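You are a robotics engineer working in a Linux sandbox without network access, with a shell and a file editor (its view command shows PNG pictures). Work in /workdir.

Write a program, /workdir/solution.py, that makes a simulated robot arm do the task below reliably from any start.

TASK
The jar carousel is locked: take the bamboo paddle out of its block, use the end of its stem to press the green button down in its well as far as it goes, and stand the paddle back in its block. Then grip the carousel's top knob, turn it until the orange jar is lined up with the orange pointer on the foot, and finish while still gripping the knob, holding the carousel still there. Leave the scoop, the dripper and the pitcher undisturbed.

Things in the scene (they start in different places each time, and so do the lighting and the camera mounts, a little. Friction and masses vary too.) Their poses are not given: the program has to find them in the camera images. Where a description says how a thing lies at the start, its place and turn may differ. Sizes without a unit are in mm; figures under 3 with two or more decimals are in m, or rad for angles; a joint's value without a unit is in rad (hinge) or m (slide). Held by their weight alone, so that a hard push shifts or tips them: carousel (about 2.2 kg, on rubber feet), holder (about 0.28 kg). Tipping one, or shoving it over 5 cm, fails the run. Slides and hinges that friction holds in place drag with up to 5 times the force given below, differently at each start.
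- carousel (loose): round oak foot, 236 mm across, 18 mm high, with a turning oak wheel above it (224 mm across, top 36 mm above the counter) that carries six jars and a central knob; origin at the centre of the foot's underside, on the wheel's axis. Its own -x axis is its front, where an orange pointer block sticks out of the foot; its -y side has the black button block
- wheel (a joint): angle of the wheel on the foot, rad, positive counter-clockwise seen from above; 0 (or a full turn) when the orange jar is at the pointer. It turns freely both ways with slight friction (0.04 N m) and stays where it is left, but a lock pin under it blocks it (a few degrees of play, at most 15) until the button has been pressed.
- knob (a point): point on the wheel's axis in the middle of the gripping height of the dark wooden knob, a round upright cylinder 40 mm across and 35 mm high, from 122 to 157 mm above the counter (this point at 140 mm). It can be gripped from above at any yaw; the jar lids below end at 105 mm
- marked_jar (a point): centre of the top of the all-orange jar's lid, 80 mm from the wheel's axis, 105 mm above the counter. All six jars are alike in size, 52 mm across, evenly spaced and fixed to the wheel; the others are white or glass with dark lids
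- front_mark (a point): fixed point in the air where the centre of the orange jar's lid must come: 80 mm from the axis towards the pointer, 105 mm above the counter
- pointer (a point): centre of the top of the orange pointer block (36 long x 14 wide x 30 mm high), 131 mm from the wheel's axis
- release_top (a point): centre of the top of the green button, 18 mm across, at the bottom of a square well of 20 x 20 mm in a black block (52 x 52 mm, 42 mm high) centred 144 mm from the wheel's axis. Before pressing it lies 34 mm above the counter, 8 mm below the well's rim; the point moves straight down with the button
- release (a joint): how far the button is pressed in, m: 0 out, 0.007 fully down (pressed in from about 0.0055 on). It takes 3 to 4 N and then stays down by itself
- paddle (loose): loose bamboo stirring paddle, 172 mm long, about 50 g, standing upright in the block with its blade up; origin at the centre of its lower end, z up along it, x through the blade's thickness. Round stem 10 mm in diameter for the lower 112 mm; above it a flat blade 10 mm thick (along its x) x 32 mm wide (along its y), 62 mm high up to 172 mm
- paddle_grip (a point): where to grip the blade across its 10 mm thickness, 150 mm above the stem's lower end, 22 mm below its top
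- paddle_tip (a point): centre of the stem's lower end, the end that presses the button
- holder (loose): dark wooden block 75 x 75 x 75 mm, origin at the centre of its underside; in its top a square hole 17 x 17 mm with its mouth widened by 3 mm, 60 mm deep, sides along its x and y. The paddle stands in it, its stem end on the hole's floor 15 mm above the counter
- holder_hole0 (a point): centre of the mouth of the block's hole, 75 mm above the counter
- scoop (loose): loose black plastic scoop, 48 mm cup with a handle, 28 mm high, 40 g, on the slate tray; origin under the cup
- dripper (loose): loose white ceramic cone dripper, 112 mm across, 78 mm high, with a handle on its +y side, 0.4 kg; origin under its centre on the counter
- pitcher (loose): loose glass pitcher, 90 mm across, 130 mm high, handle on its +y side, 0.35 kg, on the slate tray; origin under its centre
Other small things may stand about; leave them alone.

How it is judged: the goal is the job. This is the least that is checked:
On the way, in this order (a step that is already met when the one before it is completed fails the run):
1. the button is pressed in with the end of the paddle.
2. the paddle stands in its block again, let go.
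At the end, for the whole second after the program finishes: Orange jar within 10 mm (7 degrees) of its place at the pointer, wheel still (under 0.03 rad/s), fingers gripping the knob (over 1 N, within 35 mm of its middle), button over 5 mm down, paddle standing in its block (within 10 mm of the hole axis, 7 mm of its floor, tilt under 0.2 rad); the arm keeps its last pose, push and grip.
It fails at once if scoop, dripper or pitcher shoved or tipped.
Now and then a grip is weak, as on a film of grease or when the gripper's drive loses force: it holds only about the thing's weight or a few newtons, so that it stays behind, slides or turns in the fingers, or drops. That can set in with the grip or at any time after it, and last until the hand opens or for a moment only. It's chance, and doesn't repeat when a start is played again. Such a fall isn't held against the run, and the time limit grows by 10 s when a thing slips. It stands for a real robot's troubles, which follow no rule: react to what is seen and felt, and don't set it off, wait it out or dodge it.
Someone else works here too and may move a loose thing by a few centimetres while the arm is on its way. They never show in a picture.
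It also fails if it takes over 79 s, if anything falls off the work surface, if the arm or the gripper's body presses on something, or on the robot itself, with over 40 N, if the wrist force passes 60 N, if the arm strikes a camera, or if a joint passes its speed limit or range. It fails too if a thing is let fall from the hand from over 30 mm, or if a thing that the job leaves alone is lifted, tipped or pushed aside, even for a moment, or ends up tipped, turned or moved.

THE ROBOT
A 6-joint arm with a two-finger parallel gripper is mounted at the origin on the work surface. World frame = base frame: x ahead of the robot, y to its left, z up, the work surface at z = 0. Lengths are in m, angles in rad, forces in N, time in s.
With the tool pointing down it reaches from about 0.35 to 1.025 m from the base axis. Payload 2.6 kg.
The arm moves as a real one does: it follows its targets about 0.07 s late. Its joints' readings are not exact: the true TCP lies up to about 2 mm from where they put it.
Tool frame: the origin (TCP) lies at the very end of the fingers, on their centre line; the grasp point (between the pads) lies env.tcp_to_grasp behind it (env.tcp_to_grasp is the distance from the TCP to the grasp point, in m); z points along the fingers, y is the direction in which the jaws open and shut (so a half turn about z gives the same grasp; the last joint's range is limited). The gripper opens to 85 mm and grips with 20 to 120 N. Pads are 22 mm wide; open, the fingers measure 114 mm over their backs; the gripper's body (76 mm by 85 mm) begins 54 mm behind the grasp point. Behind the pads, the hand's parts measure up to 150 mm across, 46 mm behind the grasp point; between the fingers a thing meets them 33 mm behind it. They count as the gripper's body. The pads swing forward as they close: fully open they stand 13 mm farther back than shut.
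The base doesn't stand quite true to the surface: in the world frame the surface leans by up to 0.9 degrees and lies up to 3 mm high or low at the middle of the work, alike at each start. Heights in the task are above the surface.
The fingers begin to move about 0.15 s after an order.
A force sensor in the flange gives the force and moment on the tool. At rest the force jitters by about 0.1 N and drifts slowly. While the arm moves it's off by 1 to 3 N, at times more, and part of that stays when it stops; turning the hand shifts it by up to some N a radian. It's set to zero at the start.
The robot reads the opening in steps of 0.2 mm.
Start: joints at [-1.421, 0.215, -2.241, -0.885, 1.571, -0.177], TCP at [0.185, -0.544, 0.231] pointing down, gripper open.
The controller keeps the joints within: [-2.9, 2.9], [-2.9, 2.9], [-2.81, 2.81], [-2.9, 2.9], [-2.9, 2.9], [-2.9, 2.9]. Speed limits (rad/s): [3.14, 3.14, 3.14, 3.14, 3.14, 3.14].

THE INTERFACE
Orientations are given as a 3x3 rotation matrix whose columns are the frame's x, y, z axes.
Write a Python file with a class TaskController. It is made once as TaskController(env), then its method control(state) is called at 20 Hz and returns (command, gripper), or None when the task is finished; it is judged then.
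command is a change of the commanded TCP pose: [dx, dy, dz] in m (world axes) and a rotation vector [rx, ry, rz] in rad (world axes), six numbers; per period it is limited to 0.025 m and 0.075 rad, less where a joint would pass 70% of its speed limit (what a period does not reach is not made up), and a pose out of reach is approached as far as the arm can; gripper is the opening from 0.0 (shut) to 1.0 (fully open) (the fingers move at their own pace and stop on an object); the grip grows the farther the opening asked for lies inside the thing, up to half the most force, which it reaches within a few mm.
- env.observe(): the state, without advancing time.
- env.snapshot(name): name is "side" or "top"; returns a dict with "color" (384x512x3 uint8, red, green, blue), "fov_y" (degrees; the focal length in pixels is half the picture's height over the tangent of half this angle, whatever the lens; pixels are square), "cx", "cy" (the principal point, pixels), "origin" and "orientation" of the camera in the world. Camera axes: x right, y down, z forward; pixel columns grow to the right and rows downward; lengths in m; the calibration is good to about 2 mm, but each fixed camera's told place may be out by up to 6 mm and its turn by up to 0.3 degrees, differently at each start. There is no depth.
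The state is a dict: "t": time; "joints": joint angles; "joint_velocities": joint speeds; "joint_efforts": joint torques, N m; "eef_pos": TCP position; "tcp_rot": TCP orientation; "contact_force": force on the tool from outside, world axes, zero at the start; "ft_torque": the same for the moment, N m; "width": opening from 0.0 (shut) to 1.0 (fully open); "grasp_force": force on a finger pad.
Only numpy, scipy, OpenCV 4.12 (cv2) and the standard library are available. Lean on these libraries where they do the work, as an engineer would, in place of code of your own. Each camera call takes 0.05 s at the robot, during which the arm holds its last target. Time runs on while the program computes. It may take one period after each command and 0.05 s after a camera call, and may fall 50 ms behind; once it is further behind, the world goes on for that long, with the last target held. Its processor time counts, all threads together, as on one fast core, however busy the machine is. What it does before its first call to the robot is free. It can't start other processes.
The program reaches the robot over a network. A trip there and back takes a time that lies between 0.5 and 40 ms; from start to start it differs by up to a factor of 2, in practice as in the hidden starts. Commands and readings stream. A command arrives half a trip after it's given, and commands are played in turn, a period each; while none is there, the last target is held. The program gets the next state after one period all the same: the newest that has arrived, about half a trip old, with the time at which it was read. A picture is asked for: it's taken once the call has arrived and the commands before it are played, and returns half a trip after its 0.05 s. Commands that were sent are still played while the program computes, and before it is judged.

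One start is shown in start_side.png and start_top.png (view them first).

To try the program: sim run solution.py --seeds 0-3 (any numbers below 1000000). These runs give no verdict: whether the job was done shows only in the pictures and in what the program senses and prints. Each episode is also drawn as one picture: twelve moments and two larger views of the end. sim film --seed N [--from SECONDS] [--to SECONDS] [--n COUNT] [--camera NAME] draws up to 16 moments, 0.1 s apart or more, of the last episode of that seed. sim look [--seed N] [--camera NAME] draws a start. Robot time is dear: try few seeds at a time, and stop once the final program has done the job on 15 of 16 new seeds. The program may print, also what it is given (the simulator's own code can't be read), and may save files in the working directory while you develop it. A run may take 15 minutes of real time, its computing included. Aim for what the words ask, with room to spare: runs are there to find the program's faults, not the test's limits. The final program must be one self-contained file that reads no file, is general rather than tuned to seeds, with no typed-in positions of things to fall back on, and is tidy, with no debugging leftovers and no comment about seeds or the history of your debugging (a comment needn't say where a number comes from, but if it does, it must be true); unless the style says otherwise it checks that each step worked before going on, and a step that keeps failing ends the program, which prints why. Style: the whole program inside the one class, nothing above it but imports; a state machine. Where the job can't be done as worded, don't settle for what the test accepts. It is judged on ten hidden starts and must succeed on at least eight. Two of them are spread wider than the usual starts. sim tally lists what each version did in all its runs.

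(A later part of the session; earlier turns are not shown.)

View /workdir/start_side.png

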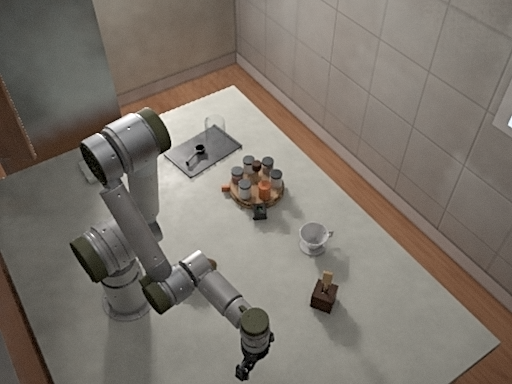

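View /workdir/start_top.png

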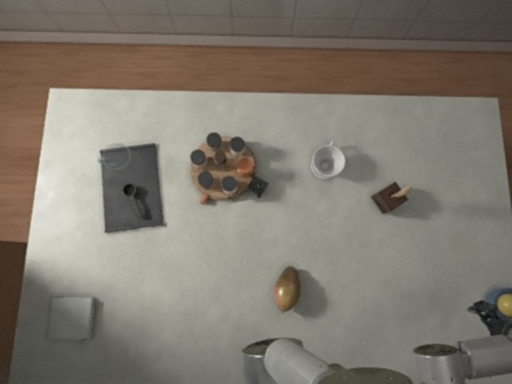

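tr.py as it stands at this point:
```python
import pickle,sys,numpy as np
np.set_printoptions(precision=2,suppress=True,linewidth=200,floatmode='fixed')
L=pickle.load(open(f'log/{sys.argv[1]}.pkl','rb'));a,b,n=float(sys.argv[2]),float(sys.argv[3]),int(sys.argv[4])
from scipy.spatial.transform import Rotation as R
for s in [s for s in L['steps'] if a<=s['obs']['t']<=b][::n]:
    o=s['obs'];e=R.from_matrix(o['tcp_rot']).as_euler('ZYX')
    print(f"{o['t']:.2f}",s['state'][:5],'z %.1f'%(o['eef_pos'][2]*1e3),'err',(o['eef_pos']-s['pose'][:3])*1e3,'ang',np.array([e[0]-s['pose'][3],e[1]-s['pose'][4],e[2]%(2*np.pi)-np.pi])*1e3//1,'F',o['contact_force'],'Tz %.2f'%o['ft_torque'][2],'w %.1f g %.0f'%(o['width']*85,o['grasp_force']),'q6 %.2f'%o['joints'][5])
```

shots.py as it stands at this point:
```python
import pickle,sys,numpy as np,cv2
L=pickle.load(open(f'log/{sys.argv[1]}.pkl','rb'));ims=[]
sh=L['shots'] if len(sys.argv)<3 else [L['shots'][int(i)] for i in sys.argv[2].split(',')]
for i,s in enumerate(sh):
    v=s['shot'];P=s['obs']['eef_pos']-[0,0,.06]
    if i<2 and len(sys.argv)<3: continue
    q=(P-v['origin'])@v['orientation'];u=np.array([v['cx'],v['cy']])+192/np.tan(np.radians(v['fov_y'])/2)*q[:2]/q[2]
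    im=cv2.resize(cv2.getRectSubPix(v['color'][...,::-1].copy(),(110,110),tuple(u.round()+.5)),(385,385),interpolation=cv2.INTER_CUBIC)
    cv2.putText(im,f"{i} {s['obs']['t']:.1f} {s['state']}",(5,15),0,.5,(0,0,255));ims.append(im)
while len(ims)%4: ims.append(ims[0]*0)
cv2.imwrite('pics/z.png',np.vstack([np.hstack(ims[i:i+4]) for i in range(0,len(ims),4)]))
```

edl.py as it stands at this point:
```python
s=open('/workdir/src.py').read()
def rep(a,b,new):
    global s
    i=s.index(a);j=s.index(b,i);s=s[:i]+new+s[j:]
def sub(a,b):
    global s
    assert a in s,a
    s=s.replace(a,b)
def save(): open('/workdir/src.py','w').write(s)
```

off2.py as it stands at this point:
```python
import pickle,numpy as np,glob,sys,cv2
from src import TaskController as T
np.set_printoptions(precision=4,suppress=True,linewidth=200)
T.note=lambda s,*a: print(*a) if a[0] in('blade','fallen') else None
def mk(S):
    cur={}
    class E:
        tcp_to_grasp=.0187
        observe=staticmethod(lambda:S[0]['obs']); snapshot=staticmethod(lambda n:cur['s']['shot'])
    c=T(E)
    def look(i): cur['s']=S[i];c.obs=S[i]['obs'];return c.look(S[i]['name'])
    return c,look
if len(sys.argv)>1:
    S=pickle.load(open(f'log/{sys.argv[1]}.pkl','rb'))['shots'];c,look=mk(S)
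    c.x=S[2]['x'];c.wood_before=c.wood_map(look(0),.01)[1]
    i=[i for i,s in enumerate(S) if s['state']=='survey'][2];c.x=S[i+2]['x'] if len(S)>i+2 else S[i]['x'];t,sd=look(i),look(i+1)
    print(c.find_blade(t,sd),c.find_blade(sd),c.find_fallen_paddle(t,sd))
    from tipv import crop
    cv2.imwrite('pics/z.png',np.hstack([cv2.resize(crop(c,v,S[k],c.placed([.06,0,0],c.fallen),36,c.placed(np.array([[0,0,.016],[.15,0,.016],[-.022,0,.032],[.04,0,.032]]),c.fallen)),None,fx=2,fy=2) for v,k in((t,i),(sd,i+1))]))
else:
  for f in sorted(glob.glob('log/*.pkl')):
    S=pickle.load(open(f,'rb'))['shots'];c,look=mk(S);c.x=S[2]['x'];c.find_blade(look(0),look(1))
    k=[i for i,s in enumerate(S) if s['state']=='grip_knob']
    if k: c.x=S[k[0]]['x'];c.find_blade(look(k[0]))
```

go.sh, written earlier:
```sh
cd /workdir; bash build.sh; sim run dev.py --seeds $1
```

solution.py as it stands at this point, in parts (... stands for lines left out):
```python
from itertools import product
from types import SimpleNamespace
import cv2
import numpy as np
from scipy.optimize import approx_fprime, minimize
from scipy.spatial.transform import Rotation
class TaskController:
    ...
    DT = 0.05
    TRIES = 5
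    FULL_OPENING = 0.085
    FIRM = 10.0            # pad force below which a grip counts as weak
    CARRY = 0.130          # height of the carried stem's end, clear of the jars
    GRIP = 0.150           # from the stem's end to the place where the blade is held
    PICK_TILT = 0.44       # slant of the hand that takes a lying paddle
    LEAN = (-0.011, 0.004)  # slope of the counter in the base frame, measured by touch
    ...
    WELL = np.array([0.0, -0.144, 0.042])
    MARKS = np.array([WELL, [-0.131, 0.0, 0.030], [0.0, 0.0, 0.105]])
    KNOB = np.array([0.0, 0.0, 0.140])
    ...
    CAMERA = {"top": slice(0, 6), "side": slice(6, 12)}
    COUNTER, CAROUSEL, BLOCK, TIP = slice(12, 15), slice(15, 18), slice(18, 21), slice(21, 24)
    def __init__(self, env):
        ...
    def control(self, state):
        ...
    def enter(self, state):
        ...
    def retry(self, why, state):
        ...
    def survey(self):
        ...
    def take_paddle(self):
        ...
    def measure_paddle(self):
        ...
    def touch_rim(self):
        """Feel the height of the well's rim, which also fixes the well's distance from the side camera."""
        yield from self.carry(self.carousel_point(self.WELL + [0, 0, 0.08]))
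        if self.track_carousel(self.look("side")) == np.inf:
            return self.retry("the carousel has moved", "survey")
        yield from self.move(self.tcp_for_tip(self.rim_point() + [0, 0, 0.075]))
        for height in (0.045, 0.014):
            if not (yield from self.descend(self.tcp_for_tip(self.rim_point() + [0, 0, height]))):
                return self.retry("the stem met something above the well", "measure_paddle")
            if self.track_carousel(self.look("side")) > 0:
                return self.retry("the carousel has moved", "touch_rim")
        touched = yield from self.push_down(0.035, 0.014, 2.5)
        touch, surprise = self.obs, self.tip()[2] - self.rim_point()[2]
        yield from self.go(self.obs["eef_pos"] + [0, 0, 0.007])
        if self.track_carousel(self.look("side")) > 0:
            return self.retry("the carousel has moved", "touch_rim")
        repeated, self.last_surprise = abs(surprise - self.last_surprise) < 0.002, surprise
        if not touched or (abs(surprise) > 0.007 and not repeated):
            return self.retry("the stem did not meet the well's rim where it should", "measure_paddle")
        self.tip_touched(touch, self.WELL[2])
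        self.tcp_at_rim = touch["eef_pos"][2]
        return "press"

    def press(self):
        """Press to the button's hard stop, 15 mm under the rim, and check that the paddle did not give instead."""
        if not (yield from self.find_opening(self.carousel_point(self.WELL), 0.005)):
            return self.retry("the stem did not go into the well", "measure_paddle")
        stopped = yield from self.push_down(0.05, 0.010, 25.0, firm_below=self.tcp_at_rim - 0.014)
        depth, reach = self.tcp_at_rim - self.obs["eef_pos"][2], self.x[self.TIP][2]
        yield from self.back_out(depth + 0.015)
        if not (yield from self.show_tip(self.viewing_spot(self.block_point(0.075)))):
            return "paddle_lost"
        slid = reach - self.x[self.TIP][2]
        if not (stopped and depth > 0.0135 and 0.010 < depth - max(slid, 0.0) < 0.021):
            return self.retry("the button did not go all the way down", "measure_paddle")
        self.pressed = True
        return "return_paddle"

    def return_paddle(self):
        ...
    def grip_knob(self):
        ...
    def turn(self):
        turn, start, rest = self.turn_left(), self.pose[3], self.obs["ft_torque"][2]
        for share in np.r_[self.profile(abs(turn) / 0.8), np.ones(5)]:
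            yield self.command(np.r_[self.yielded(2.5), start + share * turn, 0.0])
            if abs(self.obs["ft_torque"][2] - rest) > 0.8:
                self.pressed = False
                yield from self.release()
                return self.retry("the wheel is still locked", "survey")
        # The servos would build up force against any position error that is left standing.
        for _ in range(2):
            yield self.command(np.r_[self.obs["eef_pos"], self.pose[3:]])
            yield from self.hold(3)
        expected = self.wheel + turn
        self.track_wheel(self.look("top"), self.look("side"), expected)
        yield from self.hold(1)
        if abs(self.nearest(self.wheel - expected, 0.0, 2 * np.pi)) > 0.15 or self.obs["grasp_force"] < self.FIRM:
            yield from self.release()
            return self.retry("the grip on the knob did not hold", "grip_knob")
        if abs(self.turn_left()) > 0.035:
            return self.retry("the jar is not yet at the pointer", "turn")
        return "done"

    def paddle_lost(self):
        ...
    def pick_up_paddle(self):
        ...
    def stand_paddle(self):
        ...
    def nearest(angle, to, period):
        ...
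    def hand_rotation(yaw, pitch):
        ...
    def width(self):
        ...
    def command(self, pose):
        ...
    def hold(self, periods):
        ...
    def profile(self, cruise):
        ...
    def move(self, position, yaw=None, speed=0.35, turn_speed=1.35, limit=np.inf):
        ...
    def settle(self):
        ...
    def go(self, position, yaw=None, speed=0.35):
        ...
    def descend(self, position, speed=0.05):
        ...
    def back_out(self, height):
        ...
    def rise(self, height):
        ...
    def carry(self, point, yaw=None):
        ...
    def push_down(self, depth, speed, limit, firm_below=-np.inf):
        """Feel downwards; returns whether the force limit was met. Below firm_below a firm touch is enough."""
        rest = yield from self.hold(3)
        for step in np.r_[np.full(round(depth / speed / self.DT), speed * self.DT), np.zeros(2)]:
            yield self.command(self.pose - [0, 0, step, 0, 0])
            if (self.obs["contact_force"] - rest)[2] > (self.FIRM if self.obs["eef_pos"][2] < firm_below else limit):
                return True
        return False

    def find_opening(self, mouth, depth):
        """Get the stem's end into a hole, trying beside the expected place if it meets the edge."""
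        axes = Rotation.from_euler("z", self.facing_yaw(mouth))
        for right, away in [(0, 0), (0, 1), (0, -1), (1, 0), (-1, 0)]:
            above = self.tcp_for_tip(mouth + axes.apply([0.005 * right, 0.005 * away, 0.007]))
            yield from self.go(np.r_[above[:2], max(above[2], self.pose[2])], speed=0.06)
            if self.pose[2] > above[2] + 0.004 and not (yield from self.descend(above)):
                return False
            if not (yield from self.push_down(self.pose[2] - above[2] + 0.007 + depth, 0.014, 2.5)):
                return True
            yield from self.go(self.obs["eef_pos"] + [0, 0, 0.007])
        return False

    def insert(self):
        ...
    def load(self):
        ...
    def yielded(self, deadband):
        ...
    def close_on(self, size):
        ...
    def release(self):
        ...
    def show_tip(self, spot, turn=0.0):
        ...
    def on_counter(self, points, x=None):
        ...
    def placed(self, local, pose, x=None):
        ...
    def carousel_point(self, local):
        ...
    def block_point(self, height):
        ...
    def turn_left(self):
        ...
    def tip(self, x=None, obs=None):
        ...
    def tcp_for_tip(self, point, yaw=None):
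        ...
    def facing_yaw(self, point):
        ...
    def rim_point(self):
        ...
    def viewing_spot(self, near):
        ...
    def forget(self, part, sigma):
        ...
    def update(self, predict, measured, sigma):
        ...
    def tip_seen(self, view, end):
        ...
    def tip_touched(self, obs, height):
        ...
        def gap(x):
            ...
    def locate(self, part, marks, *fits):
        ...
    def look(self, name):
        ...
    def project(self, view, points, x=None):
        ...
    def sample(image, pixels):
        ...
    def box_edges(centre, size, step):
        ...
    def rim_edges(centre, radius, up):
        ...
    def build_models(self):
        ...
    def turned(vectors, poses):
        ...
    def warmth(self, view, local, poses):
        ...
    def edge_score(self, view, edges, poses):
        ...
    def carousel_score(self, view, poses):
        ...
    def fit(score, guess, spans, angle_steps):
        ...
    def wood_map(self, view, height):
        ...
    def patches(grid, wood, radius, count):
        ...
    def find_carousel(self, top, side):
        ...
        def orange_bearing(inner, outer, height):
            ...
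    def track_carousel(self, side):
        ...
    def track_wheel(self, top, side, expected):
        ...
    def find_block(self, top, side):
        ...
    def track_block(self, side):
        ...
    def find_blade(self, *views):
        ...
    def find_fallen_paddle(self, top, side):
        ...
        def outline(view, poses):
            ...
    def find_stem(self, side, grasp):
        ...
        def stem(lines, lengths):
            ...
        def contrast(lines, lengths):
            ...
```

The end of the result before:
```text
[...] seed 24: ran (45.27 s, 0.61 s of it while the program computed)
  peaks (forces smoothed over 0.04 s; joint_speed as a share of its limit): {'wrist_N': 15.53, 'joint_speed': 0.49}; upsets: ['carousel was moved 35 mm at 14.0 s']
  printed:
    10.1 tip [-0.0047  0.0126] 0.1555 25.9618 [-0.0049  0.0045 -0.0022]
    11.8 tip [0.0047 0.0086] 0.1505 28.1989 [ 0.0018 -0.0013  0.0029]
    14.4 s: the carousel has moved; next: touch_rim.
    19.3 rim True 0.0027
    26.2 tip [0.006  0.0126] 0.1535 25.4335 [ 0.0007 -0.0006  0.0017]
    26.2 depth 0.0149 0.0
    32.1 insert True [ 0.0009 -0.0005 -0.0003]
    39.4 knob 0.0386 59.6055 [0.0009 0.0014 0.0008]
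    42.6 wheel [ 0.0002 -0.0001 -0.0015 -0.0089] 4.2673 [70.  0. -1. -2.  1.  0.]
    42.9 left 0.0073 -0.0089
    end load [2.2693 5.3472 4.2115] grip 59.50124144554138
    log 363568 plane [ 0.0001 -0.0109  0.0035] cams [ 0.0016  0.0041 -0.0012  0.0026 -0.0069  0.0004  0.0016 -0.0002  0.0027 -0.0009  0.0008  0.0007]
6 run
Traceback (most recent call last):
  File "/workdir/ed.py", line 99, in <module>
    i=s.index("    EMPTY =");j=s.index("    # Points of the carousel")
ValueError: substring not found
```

```bash
cd /workdir; python - <<'E'
import pickle,numpy as np
np.set_printoptions(precision=4,suppress=True,linewidth=200)
L=pickle.load(open('/workdir/log/374079.pkl','rb'));st=L['steps']
print('grip',[s for s in st if s['obs']['grasp_force']>30][3]['obs']['eef_pos'])
for a,b in((14,19.6),(19.6,24),(27,31.7),(31.7,36),(38,44.2)):
    print(a,b,min((s['obs']['eef_pos'] for s in st if a<s['obs']['t']<b),key=lambda p:p[2]))
print('weak',[(round(s['obs']['t'],2),round(s['obs']['grasp_force'])) for s in st if 8<s['obs']['t']<43 and s['obs']['grasp_force']<50])
for s in L['shots']: print(round(s['obs']['t'],1),s['state'],s['x'][21:],s['x'][12:15],s['x'][15:18])
E
python tr.py 374079 12.6 19.4 4 | cut -c1-20,70-150; python shots.py 374079 5,6,7,8,9,12,13,18
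```

View /workdir/pics/z.png

```text
grip [ 0.5185 -0.2773  0.147 ]
14 19.6 [ 0.608  -0.1495  0.1674]
19.6 24 [ 0.5922 -0.1319  0.1525]
27 31.7 [ 0.6102 -0.1466  0.1674]
31.7 36 [ 0.5902 -0.134   0.1525]
38 44.2 [ 0.5173 -0.2769  0.1384]
weak [(8.04, 17), (8.09, 17), (8.14, 17), (8.19, 17), (8.24, 17), (8.29, 17), (8.34, 17), (8.39, 17), (8.44, 17), (8.49, 17), (8.54, 17), (8.59, 17), (8.64, 17), (8.69, 17), (8.74, 17), (8.79, 17), (8.84, 17), (8.89, 17), (8.94, 17), (8.99, 17), (9.04, 17), (9.09, 17), (9.14, 17), (9.19, 17), (9.24, 17), (9.29, 17), (9.34, 17), (9.46, 17), (9.51, 17), (9.56, 17), (9.61, 17), (9.66, 17), (9.71, 17), (9.76, 17), (9.81, 17), (9.86, 17), (9.91, 17), (9.96, 17), (10.01, 17), (10.06, 17), (10.11, 17), (10.16, 17), (10.21, 17), (10.26, 17), (10.31, 17), (10.36, 17), (10.41, 17), (10.46, 17), (10.51, 17), (10.56, 17), (10.61, 17), (10.66, 17), (10.71, 17), (10.76, 17), (10.81, 17), (10.86, 17), (10.91, 17), (10.96, 17), (11.01, 17), (11.06, 17), (11.18, 17), (11.22, 17), (11.28, 17), (11.32, 17), (11.38, 17), (11.43, 17), (11.47, 17), (11.53, 17), (11.57, 17), (11.62, 17), (11.68, 17), (11.72, 17), (11.78, 17), (11.82, 17), (11.93, 17), (11.98, 17), (12.03, 17), (12.08, 17), (12.13, 17), (12.18, 17), (12.23, 17), (12.28, 17), (12.33, 17), (12.38, 17), (12.43, 17), (12.48, 17), (12.53, 17), (12.58, 17), (12.63, 17), (12.68, 17), (12.73, 17), (12.78, 17), (12.83, 17), (12.88, 17), (12.93, 17), (12.98, 17), (13.03, 17), (13.08, 17), (13.13, 17), (13.18, 17), (13.23, 17), (13.28, 17), (13.4, 17), (13.45, 17), (13.5, 17), (13.55, 17), (13.6, 17), (13.65, 17), (13.7, 17), (13.75, 17), (13.8, 17), (13.85, 17), (13.9, 17), (13.95, 17), (14.0, 17), (14.05, 17), (14.1, 17), (14.15, 17), (14.2, 17), (14.25, 17), (14.3, 17), (14.35, 17), (14.4, 17), (14.45, 17), (14.5, 17), (14.55, 17), (14.6, 17), (14.65, 17), (14.7, 17), (14.75, 17), (14.8, 17), (14.85, 17), (14.97, 17), (15.02, 17), (15.07, 17), (15.12, 17), (15.17, 17), (15.22, 17), (15.27, 17), (15.32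, 17), (15.37, 17), (15.42, 17), (15.47, 17), (15.52, 17), (15.57, 17), (15.62, 17), (15.67, 17), (15.72, 17), (15.77, 17), (15.82, 17), (15.87, 17), (15.92, 17), (15.97, 17), (16.02, 17), (16.07, 17), (16.12, 17), (16.17, 17), (16.22, 17), (16.27, 17), (16.38, 17), (16.43, 17), (16.48, 17), (16.52, 17), (16.57, 17), (16.62, 17), (16.68, 17), (16.73, 17), (16.77, 17), (16.82, 17), (16.88, 17), (16.93, 17), (16.98, 17), (17.02, 17), (17.07, 17), (17.12, 17), (17.18, 17), (17.23, 17), (17.27, 17), (17.32, 17), (17.38, 17), (17.43, 17), (17.48, 17), (17.58, 17), (17.63, 17), (17.68, 17), (17.73, 17), (17.78, 17), (17.83, 17), (17.88, 17), (17.93, 17), (17.98, 17), (18.03, 17), (18.08, 17), (18.13, 17), (18.18, 17), (18.23, 17), (18.28, 17), (18.33, 17), (18.38, 17), (18.43, 17), (18.48, 17), (18.53, 17), (18.58, 17), (18.63, 17), (18.68, 18), (18.73, 18), (18.78, 18), (18.83, 18), (18.88, 18), (18.93, 18), (18.98, 18), (19.03, 18), (19.08, 18)]
0.0 survey [0. 0. 0.] [ 0.    -0.011  0.004] [0. 0. 0.]
0.0 survey [0. 0. 0.] [ 0.    -0.011  0.004] [0. 0. 0.]
2.7 take_paddle [0. 0. 0.] [ 0.0001 -0.0111  0.0037] [ 0.5989 -0.0057  0.0671]
3.7 take_paddle [0. 0. 0.] [ 0.0001 -0.0111  0.0037] [ 0.5989 -0.0057  0.0671]
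5.2 take_paddle [0. 0. 0.] [ 0.0001 -0.0111  0.0037] [ 0.5989 -0.0057  0.0671]
9.3 measure_paddle [0.     0.     0.1313] [ 0.0001 -0.0111  0.0037] [ 0.5989 -0.0057  0.0671]
11.1 measure_paddle [-0.0021 -0.0001  0.1311] [ 0.0001 -0.0111  0.0037] [ 0.5975 -0.0049  0.0671]
11.8 touch_rim [-0.0028  0.      0.1314] [ 0.0002 -0.0111  0.0037] [ 0.5977 -0.0045  0.0671]
13.3 touch_rim [-0.0028  0.      0.1314] [ 0.0002 -0.0111  0.0037] [ 0.5977 -0.0045  0.0671]
14.8 touch_rim [-0.0028  0.      0.1314] [ 0.0002 -0.0111  0.0037] [0.5753 0.0111 0.0752]
16.3 touch_rim [-0.0028  0.      0.1314] [ 0.0002 -0.0111  0.0037] [0.5753 0.0111 0.0752]
17.5 touch_rim [-0.0028  0.      0.1314] [ 0.0002 -0.0111  0.0037] [0.5753 0.0111 0.0752]
19.8 touch_rim [-0.0028  0.      0.1314] [ 0.0002 -0.0111  0.0037] [0.5753 0.0111 0.0752]
25.7 press [-0.0027  0.0001  0.128 ] [-0.0013 -0.0113  0.0041] [0.5775 0.0139 0.0758]
26.8 measure_paddle [-0.0022  0.      0.1212] [-0.0013 -0.0113  0.0041] [0.5775 0.0139 0.0758]
27.6 touch_rim [-0.0023 -0.0001  0.1226] [-0.0014 -0.0113  0.0041] [0.5775 0.0139 0.0756]
29.0 touch_rim [-0.0023 -0.0001  0.1226] [-0.0014 -0.0113  0.0041] [0.5775 0.0139 0.0756]
30.3 touch_rim [-0.0023 -0.0001  0.1226] [-0.0014 -0.0113  0.0041] [0.5775 0.0139 0.0756]
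31.8 touch_rim [-0.0023 -0.0001  0.1226] [-0.0014 -0.0113  0.0041] [0.5775 0.0139 0.0756]
37.7 press [-0.0021 -0.0015  0.1277] [-0.0013 -0.0112  0.0041] [0.5767 0.0127 0.0753]
38.6 return_paddle [-0.0016 -0.0015  0.1244] [-0.0013 -0.0113  0.0041] [0.5767 0.0127 0.0753]
46.2 grip_knob [-0.0016 -0.0015  0.1244] [-0.0013 -0.0113  0.0041] [0.5767 0.0127 0.0753]
47.8 grip_knob [-0.0016 -0.0015  0.1244] [-0.0013 -0.0113  0.0041] [0.5767 0.0127 0.0753]
49.4 grip_knob [-0.0016 -0.0015  0.1244] [-0.0013 -0.0113  0.0041] [0.5767 0.0127 0.0753]
53.8 turn [-0.0016 -0.0015  0.1244] [-0.0013 -0.0113  0.0041] [0.5767 0.0127 0.0753]
53.8 turn [-0.0016 -0.0015  0.1244] [-0.0013 -0.0113  0.0041] [0.5767 0.0127 0.0753]
12.63 touch z 238.1  [-3.48 -1.33 -0.17] Tz -0.02 w 9.8 g 17 q6 0.34
12.83 touch z 227.6  [-2.96 -1.90 -0.42] Tz -0.01 w 9.8 g 17 q6 0.34
13.03 touch z 219.3  [-3.51 -0.82 -0.19] Tz -0.01 w 9.8 g 17 q6 0.34
13.23 touch z 217.0  [-3.10 -1.30 -0.33] Tz -0.01 w 9.8 g 17 q6 0.34
13.50 touch z 217.2 ] F [-2.19 -1.33  0.46] Tz -0.01 w 9.8 g 17 q6 0.34
13.70 touch z 234.7 ] F [-2.32 -1.52  0.04] Tz 0.01 w 9.8 g 17 q6 0.34
13.90 touch z 253.5  [-2.78 -2.05  0.03] Tz -0.01 w 9.8 g 17 q6 0.34
14.10 touch z 252.2 ] F [-3.10 -1.33 -2.06] Tz -0.01 w 9.8 g 17 q6 0.34
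14.30 touch z 253.7  [-5.00  0.05 -0.52] Tz 0.00 w 9.8 g 17 q6 0.35
14.50 touch z 254.4  [-2.57 -1.42  0.06] Tz -0.00 w 9.8 g 17 q6 0.35
14.70 touch z 254.2  [-3.19 -1.08 -0.01] Tz -0.00 w 9.8 g 17 q6 0.36
14.97 touch z 253.9  [-3.12 -1.24 -0.22] Tz 0.01 w 9.8 g 17 q6 0.36
15.17 touch z 247.6  [-3.99 -2.53  0.23] Tz 0.00 w 9.8 g 17 q6 0.35
15.37 touch z 245.9 3.24 -1.01  0.20] Tz -0.02 w 9.8 g 17 q6 0.35
15.57 touch z 243.9  [-3.06 -1.29  0.08] Tz -0.00 w 9.8 g 17 q6 0.35
15.77 touch z 231.4 2.87 -1.27 -0.01] Tz 0.00 w 9.8 g 17 q6 0.35
15.97 touch z 221.5  [-3.14 -1.43  0.08] Tz 0.01 w 9.8 g 17 q6 0.35
16.17 touch z 217.4  [-2.92 -1.05 -0.65] Tz 0.00 w 9.8 g 17 q6 0.35
16.43 touch z 217.5 3.17 -1.52 -0.53] Tz -0.01 w 9.8 g 17 q6 0.35
16.62 touch z 215.3  [-2.60 -1.22  0.03] Tz 0.00 w 9.8 g 17 q6 0.35
16.82 touch z 206.7  [-2.97 -1.19 -0.17] Tz -0.01 w 9.8 g 17 q6 0.35
17.02 touch z 196.8  [-3.39 -1.19  0.29] Tz -0.01 w 9.8 g 17 q6 0.35
17.23 touch z 188.6  [-2.93 -1.48  0.15] Tz -0.02 w 9.8 g 17 q6 0.35
17.43 touch z 186.3  [-3.00 -1.97 -0.34] Tz -0.01 w 9.8 g 17 q6 0.35
17.68 touch z 186.5 2.71 -1.73 -0.08] Tz -0.01 w 9.8 g 17 q6 0.35
17.88 touch z 185.3  [-2.82 -1.50 -0.44] Tz -0.01 w 9.8 g 17 q6 0.35
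18.08 touch z 181.9  [-3.38 -2.01  0.17] Tz -0.02 w 9.8 g 17 q6 0.35
18.28 touch z 179.1  [-3.17 -1.72 -0.11] Tz 0.00 w 9.8 g 17 q6 0.35
18.48 touch z 176.3  [-3.36 -1.34  0.27] Tz 0.01 w 9.8 g 17 q6 0.35
18.68 touch z 173.6 3.52 -1.52  2.24] Tz -0.00 w 9.8 g 18 q6 0.35
18.88 touch z 171.1  [-3.19 -1.33  1.43] Tz -0.00 w 9.8 g 18 q6 0.35
19.08 touch z 168.0 2.80 -0.92  2.47] Tz -0.02 w 9.8 g 18 q6 0.35
19.28 touch z 167.5  [-1.07 -1.71  2.80] Tz -0.02 w 9.3 g 61 q6 0.35
```

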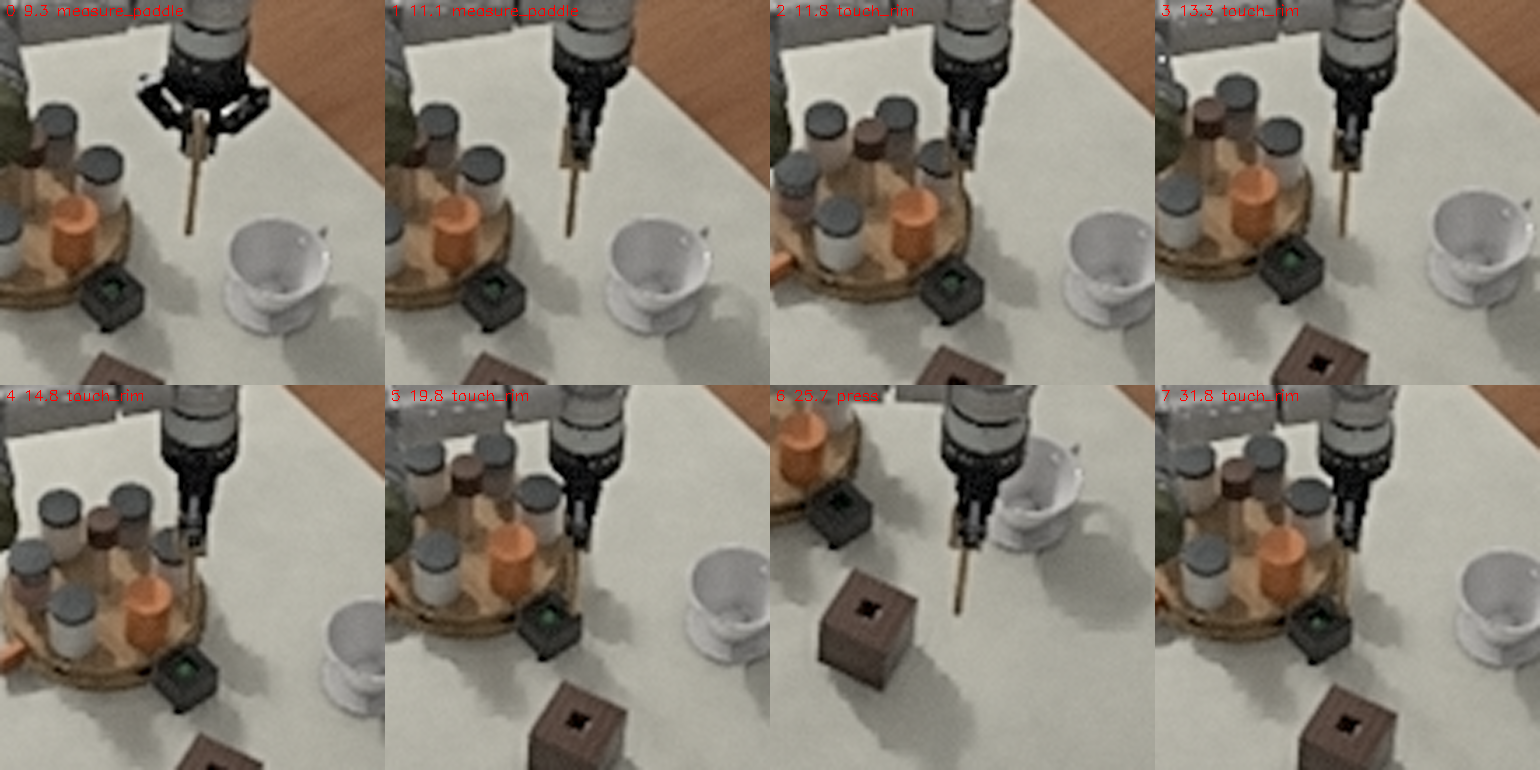

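```bash
cd /workdir; sed -i 's/^i=s.index("    EMPTY =").*/import edl; s=edl.s; i=s.index("    EMPTY =");j=s.index("    # Points of the carousel")/; s/^s=s\[:i\]+/edl.s=s[:i]+/' ed.py; python ed.py; python off2.py 379532 | tail -2;  python off2.py 362136 | tail -2
python - <<'E'
import pickle,numpy as np,glob
np.set_printoptions(precision=1,suppress=True,linewidth=200)
for f in sorted(glob.glob('/workdir/log/*.pkl')):
    st=[s for s in pickle.load(open(f,'rb'))['steps'] if s['state']=='touch_rim']
    dz=np.diff([s['pose'][2] for s in st]);k=np.flatnonzero(np.abs(dz+.0007)<1e-7)
    if len(k)<8: continue
    k=np.split(k,np.flatnonzero(np.diff(k)>1)+1)[0]
    F=np.array([s['obs']['contact_force'][2] for s in st]);r=F[k[0]-1:k[0]+2].mean();x=F[k[0]+2:k[-1]+3]-r
    print(f[-10:],'pre max %.1f mean %.1f'%(x[:-3].max(),x[:-3].mean()),x[-5:])
E
```

```text
fallen [(np.float64(4.652228237088541), array([ 0.423 , -0.3226, -0.1327]), np.float32(13.371499), (0.032, 0.01)), (np.float64(6.000748152806293), array([ 0.4211, -0.3275, -0.1182]), np.float32(22.05909), (0.01, 0.032))]
False False True
fallen [(np.float64(6.323634801377883), array([ 0.3879, -0.2821,  0.0929]), np.float32(26.825512), (0.032, 0.01)), (np.float64(5.085467275050036), array([ 0.3867, -0.2854,  0.1593]), np.float32(20.999634), (0.01, 0.032))]
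False False True
339652.pkl pre max 1.0 mean 0.1 [ 0.7  1.  -0.1  0.3  0.2]
340754.pkl pre max 0.7 mean 0.4 [ 0.3 -0.1  0.9  0.8  0.5]
343314.pkl pre max 0.7 mean 0.1 [0.1 0.7 0.5 0.5 0.8]
345877.pkl pre max 0.5 mean -0.0 [-0.3  0.1  0.6  0.4  2.9]
348717.pkl pre max 0.6 mean 0.1 [ 0.4  0.3  0.4 -0.   0.1]
349114.pkl pre max 0.4 mean -0.6 [-0.2 -0.8 -0.8  0.  -0.2]
351148.pkl pre max 0.7 mean 0.3 [ 0.7  0.6  0.4  0.3 -0.3]
352055.pkl pre max 0.6 mean 0.1 [-0.2  0.3  0.2  0.4  0.1]
352099.pkl pre max 0.8 mean 0.5 [0.7 0.7 0.9 1.5 0.8]
352406.pkl pre max 0.7 mean 0.3 [ 0.3  0.6 -0.  -0.2 -0.3]
360026.pkl pre max 0.7 mean -0.0 [-0.5  0.  -0.2  0.2  0.1]
362136.pkl pre max 0.4 mean -0.2 [-0.1 -0.2 -0.4 -0.3  2.5]
363568.pkl pre max 0.6 mean 0.2 [0.3 0.5 0.4 0.6 4. ]
364096.pkl pre max 0.8 mean 0.2 [-0.1 -0.1 -0.1 -0.5  3.1]
366164.pkl pre max 0.5 mean -0.1 [0.  0.1 0.3 0.5 0.4]
372027.pkl pre max 0.7 mean 0.0 [-0.4  0.  -0.5  0.1  0.3]
372759.pkl pre max 0.8 mean 0.2 [0.4 0.8 0.2 1.  2.1]
373357.pkl pre max 0.5 mean -0.1 [0.3 0.1 0.1 0.1 4. ]
374079.pkl pre max 2.5 mean 0.6 [1.7 1.8 1.9 2.4 6.3]
374652.pkl pre max 0.3 mean -0.1 [-0.7 -1.   0.1  0.   3.9]
376762.pkl pre max 0.6 mean 0.2 [ 0.4  0.1  0.4 -0.  -0.9]
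378616.pkl pre max 0.9 mean 0.4 [ 0.8  0.3  0.8  0.5 -0.2]
379305.pkl pre max 0.9 mean 0.4 [ 0.4  0.8  0.3  0.2 -0.1]
```

```bash
cd /workdir; cat > ed.py <<'E'
from edl import *
rep('''        """Feel downwards''','    def find_opening','''        """Feel downwards; returns whether the force limit was met. Below firm_below a firm touch is enough.

        The reading at which the contact began is left in self.onset.
        """
        rest = yield from self.hold(3)
        touching = False
        for step in np.r_[np.full(round(depth / speed / self.DT), speed * self.DT), np.zeros(2)]:
            yield self.command(self.pose - [0, 0, step, 0, 0])
            push = (self.obs["contact_force"] - rest)[2]
            if not touching:
                self.onset = self.obs
            touching = push > 1.3
            if push > (self.FIRM if self.obs["eef_pos"][2] < firm_below else limit):
                return True
        return False

''')
sub('''        touch, surprise = self.obs, self.tip()[2] - self.rim_point()[2]
        self.note('rim', touched, surprise) #DEV
''','''        self.tcp_at_rim, surprise = self.obs["eef_pos"][2], self.tip(obs=self.onset)[2] - self.rim_point()[2]
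        self.note('rim', touched, surprise, self.onset["eef_pos"][2] - self.tcp_at_rim) #DEV
''')
sub('''        self.tip_touched(touch, self.WELL[2])
        self.tcp_at_rim = touch["eef_pos"][2]
''','''        self.tip_touched(self.onset, self.WELL[2])
        # Whatever way the hand went after the contact began, the paddle slid up in the fingers.
        self.x[self.TIP][2] -= self.onset["eef_pos"][2] - self.tcp_at_rim
''')
sub('''        self.pressed = True
''','''        print(f"{self.obs['t']:.1f} s: the button is down, {1000 * depth:.1f} mm under the rim.")
        self.pressed = True
''')
sub('''        return "done"
''','''        print(f"{self.obs['t']:.1f} s: done; the jar is {np.degrees(abs(self.turn_left())):.1f} degrees from the pointer"
              f" and the knob is held with {self.obs['grasp_force']:.0f} N.")
        return "done"
''')
save()
E
python ed.py; echo "return_paddle 0.03 -0.11 0.02" > DROP; bash go.sh 25-26 | grep -v -E "track |drawn|block [0-9]|carousel \["; rm DROP
```

```text
seed 25: ran (74.77 s, 1.66 s of it while the program computed)
  peaks (forces smoothed over 0.04 s; joint_speed as a share of its limit): {'wrist_N': 12.67, 'joint_speed': 0.51}
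  printed:
    0.0 -> survey
    0.0 blade [0.001  0.0016 1.4785] 6.0106 [30, 24]
    0.0 -> take_paddle
    7.9 s: the grip on the blade is weak; next: survey.
    7.9 -> survey
    9.9 blade [-0.0004  0.004   1.5146] 6.0547 [30, 25]
    9.9 -> take_paddle
    17.8 -> measure_paddle
    18.6 tip [-0.0044  0.0055] 0.1575 21.3922 [-0.0036  0.0038 -0.0037]
    20.4 tip [0.0029 0.003 ] 0.152 19.9744 [ 0.0006 -0.0003  0.0019]
    20.4 -> touch_rim
    25.0 rim True 0.0009 0.0
    25.7 -> press
    31.3 tip [ 0.0027 -0.0059] 0.1525 22.5276 [ 0.0005 -0.0004  0.0019]
    31.3 depth 0.015 -0.0
    31.3 s: the button is down, 15.0 mm under the rim.
    31.3 -> return_paddle
    FORCED DROP at [ 0.5934 -0.4503  0.1192]
    34.1 -> paddle_lost
    34.6 s: the paddle is not in the hand; next: survey.
    34.6 -> survey
    36.7 blade [-0.0117  0.0016  1.5676] 3.4605 [12, 2]
    36.7 fallen [(np.float64(3.8592062516132897), array([ 0.4766, -0.3701, -0.5599]), np.float32(11.998459), (0.032, 0.01)), (np.float64(4.579802203503528), array([ 0.4739, -0.3726, -0.5755]), np.float32(15.42531), (0.01, 0.032))]
    36.7 -> pick_up_paddle
    43.2 counter True 0.0039
    45.1 picked 0.0091 59.7446 [ 0.0001 -0.      0.0071]
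    49.5 -> stand_paddle
    49.8 tip [-0.0004  0.0134] 0.1565 19.1736 [-0.0017  0.0018 -0.0024]
    52.9 top [-0.     -0.0004  0.0001]
    58.2 insert True [ 0.0009 -0.0005 -0.    ]
    59.9 -> survey
    62.5 blade [ 0.0042  0.0024 -1.3446] 6.1785 [27, 25]
    62.5 -> grip_knob
    65.3 blade [ 0.0022 -0.0002 -1.3423] 3.4583 [27]
    70.1 knob 0.0386 60.7228 [0.0005 0.0002 0.0004]
    70.1 -> turn
    72.1 wheel [-0.0005 -0.0001  0.0002 -0.0023] 3.5844 [47. -1. -2. -3.  1. -1.]
    72.4 left 0.0026 -0.0023
    72.4 s: done; the jar is 0.1 degrees from the pointer and the knob is held with 60 N.
    72.4 -> done
    end load [4.0393 1.6248 6.1252] grip 60.37380516529083
    log 349276 plane [ 0.0002 -0.0105  0.004 ] cams [ 0.002   0.0012  0.0021  0.0031 -0.002   0.0004 -0.0028 -0.0004 -0.0012 -0.0004 -0.0028 -0.0004]
seed 26: ran (33.22 s, 2.86 s of it while the program computed)
  peaks (forces smoothed over 0.04 s; joint_speed as a share of its limit): {'wrist_N': 14.78, 'joint_speed': 0.5}
  printed:
    0.0 -> survey
    0.0 blade [0.0001 0.0008 0.2501] 7.7694 [29, 30]
    0.0 -> take_paddle
    8.2 -> measure_paddle
    9.9 tip [-0.0041  0.0168] 0.1565 16.1137 [-0.0053  0.0042 -0.0032]
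    11.8 tip [0.0066 0.0318] 0.1525 16.3165 [0.0001 0.0003 0.001 ]
    11.8 -> touch_rim
    16.5 rim True 0.0016 0.0
    17.1 -> press
    22.8 tip [0.0053 0.0128] 0.1565 20.7621 [ 0.0008 -0.0007 -0.0018]
    22.8 depth 0.015 0.0001
    22.8 s: the button is down, 15.0 mm under the rim.
    22.8 -> return_paddle
    FORCED DROP at [ 0.596  -0.3323  0.1203]
    25.4 -> paddle_lost
    25.9 s: the paddle is not in the hand; next: survey.
    25.9 -> survey
    27.8 blade [0.0102 0.0185 0.8282] 2.5368 [12, -1]
    27.8 fallen [(np.float64(1.4794425722758042), array([ 0.6282, -0.3877,  2.1658]), np.float32(9.663334), (0.032, 0.01)), (np.float64(2.282243967150012), array([ 0.6164, -0.3743,  2.1775]), np.float32(9.936731), (0.01, 0.032))]
    27.8 s: the paddle is neither in its block nor lying free on the counter; next: survey.
    27.8 -> survey
    29.4 blade [-0.0156  0.0194 -0.923 ] 2.4225 [11, 0]
    29.4 fallen [(np.float64(1.303513105140438), array([ 0.5871, -0.339 , -0.95  ]), np.float32(9.753172), (0.032, 0.01)), (np.float64(1.8536512040476587), array([ 0.6243, -0.3862,  2.1926]), np.float32(12.25704), (0.01, 0.032))]
    29.4 s: the paddle is neither in its block nor lying free on the counter; next: survey.
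    29.4 -> survey
    29.4 blade [0.0101 0.0176 0.7899] 2.4944 [12, -1]
    29.4 fallen [(np.float64(1.4825049586138515), array([ 0.6071, -0.341 , -1.1122]), np.float32(8.913591), (0.032, 0.01)), (np.float64(2.3725153327100053), array([ 0.6161, -0.3742,  2.1782]), np.float32(8.580018), (0.01, 0.032))]
    29.4 s: the paddle is neither in its block nor lying free on the counter; next: survey.
    29.4 -> survey
    29.4 blade [0.011  0.0191 0.7132] 2.5453 [12, -1]
    29.4 fallen [(np.float64(1.355940607216865), array([ 0.6079, -0.3439, -1.1355]), np.float32(8.859769), (0.032, 0.01)), (np.float64(1.8726402636798718), array([ 0.6258, -0.3875,  2.1963]), np.float32(11.316692), (0.01, 0.032))]
    29.4 s: the paddle is neither in its block nor lying free on the counter; next: survey.
    29.4 -> survey
    29.4 blade [-0.0164  0.0164 -0.9799] 2.3822 [12, 0]
    29.4 fallen [(np.float64(1.4331790098410644), array([ 0.607 , -0.3404, -1.1184]), np.float32(8.686684), (0.032, 0.01)), (np.float64(2.37778548395384), array([ 0.6164, -0.3734,  2.1768]), np.float32(8.472601), (0.01, 0.032))]
    Giving up after 5 tries: the paddle is neither in its block nor lying free on the counter.
    29.4 -> failed
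    log 378266 plane [ 0.0003 -0.0099  0.0041] cams [ 0.003   0.0015 -0.0039  0.0037 -0.0022  0.0019 -0.002   0.0015  0.0038  0.0007 -0.     -0.0015]
2 run
```

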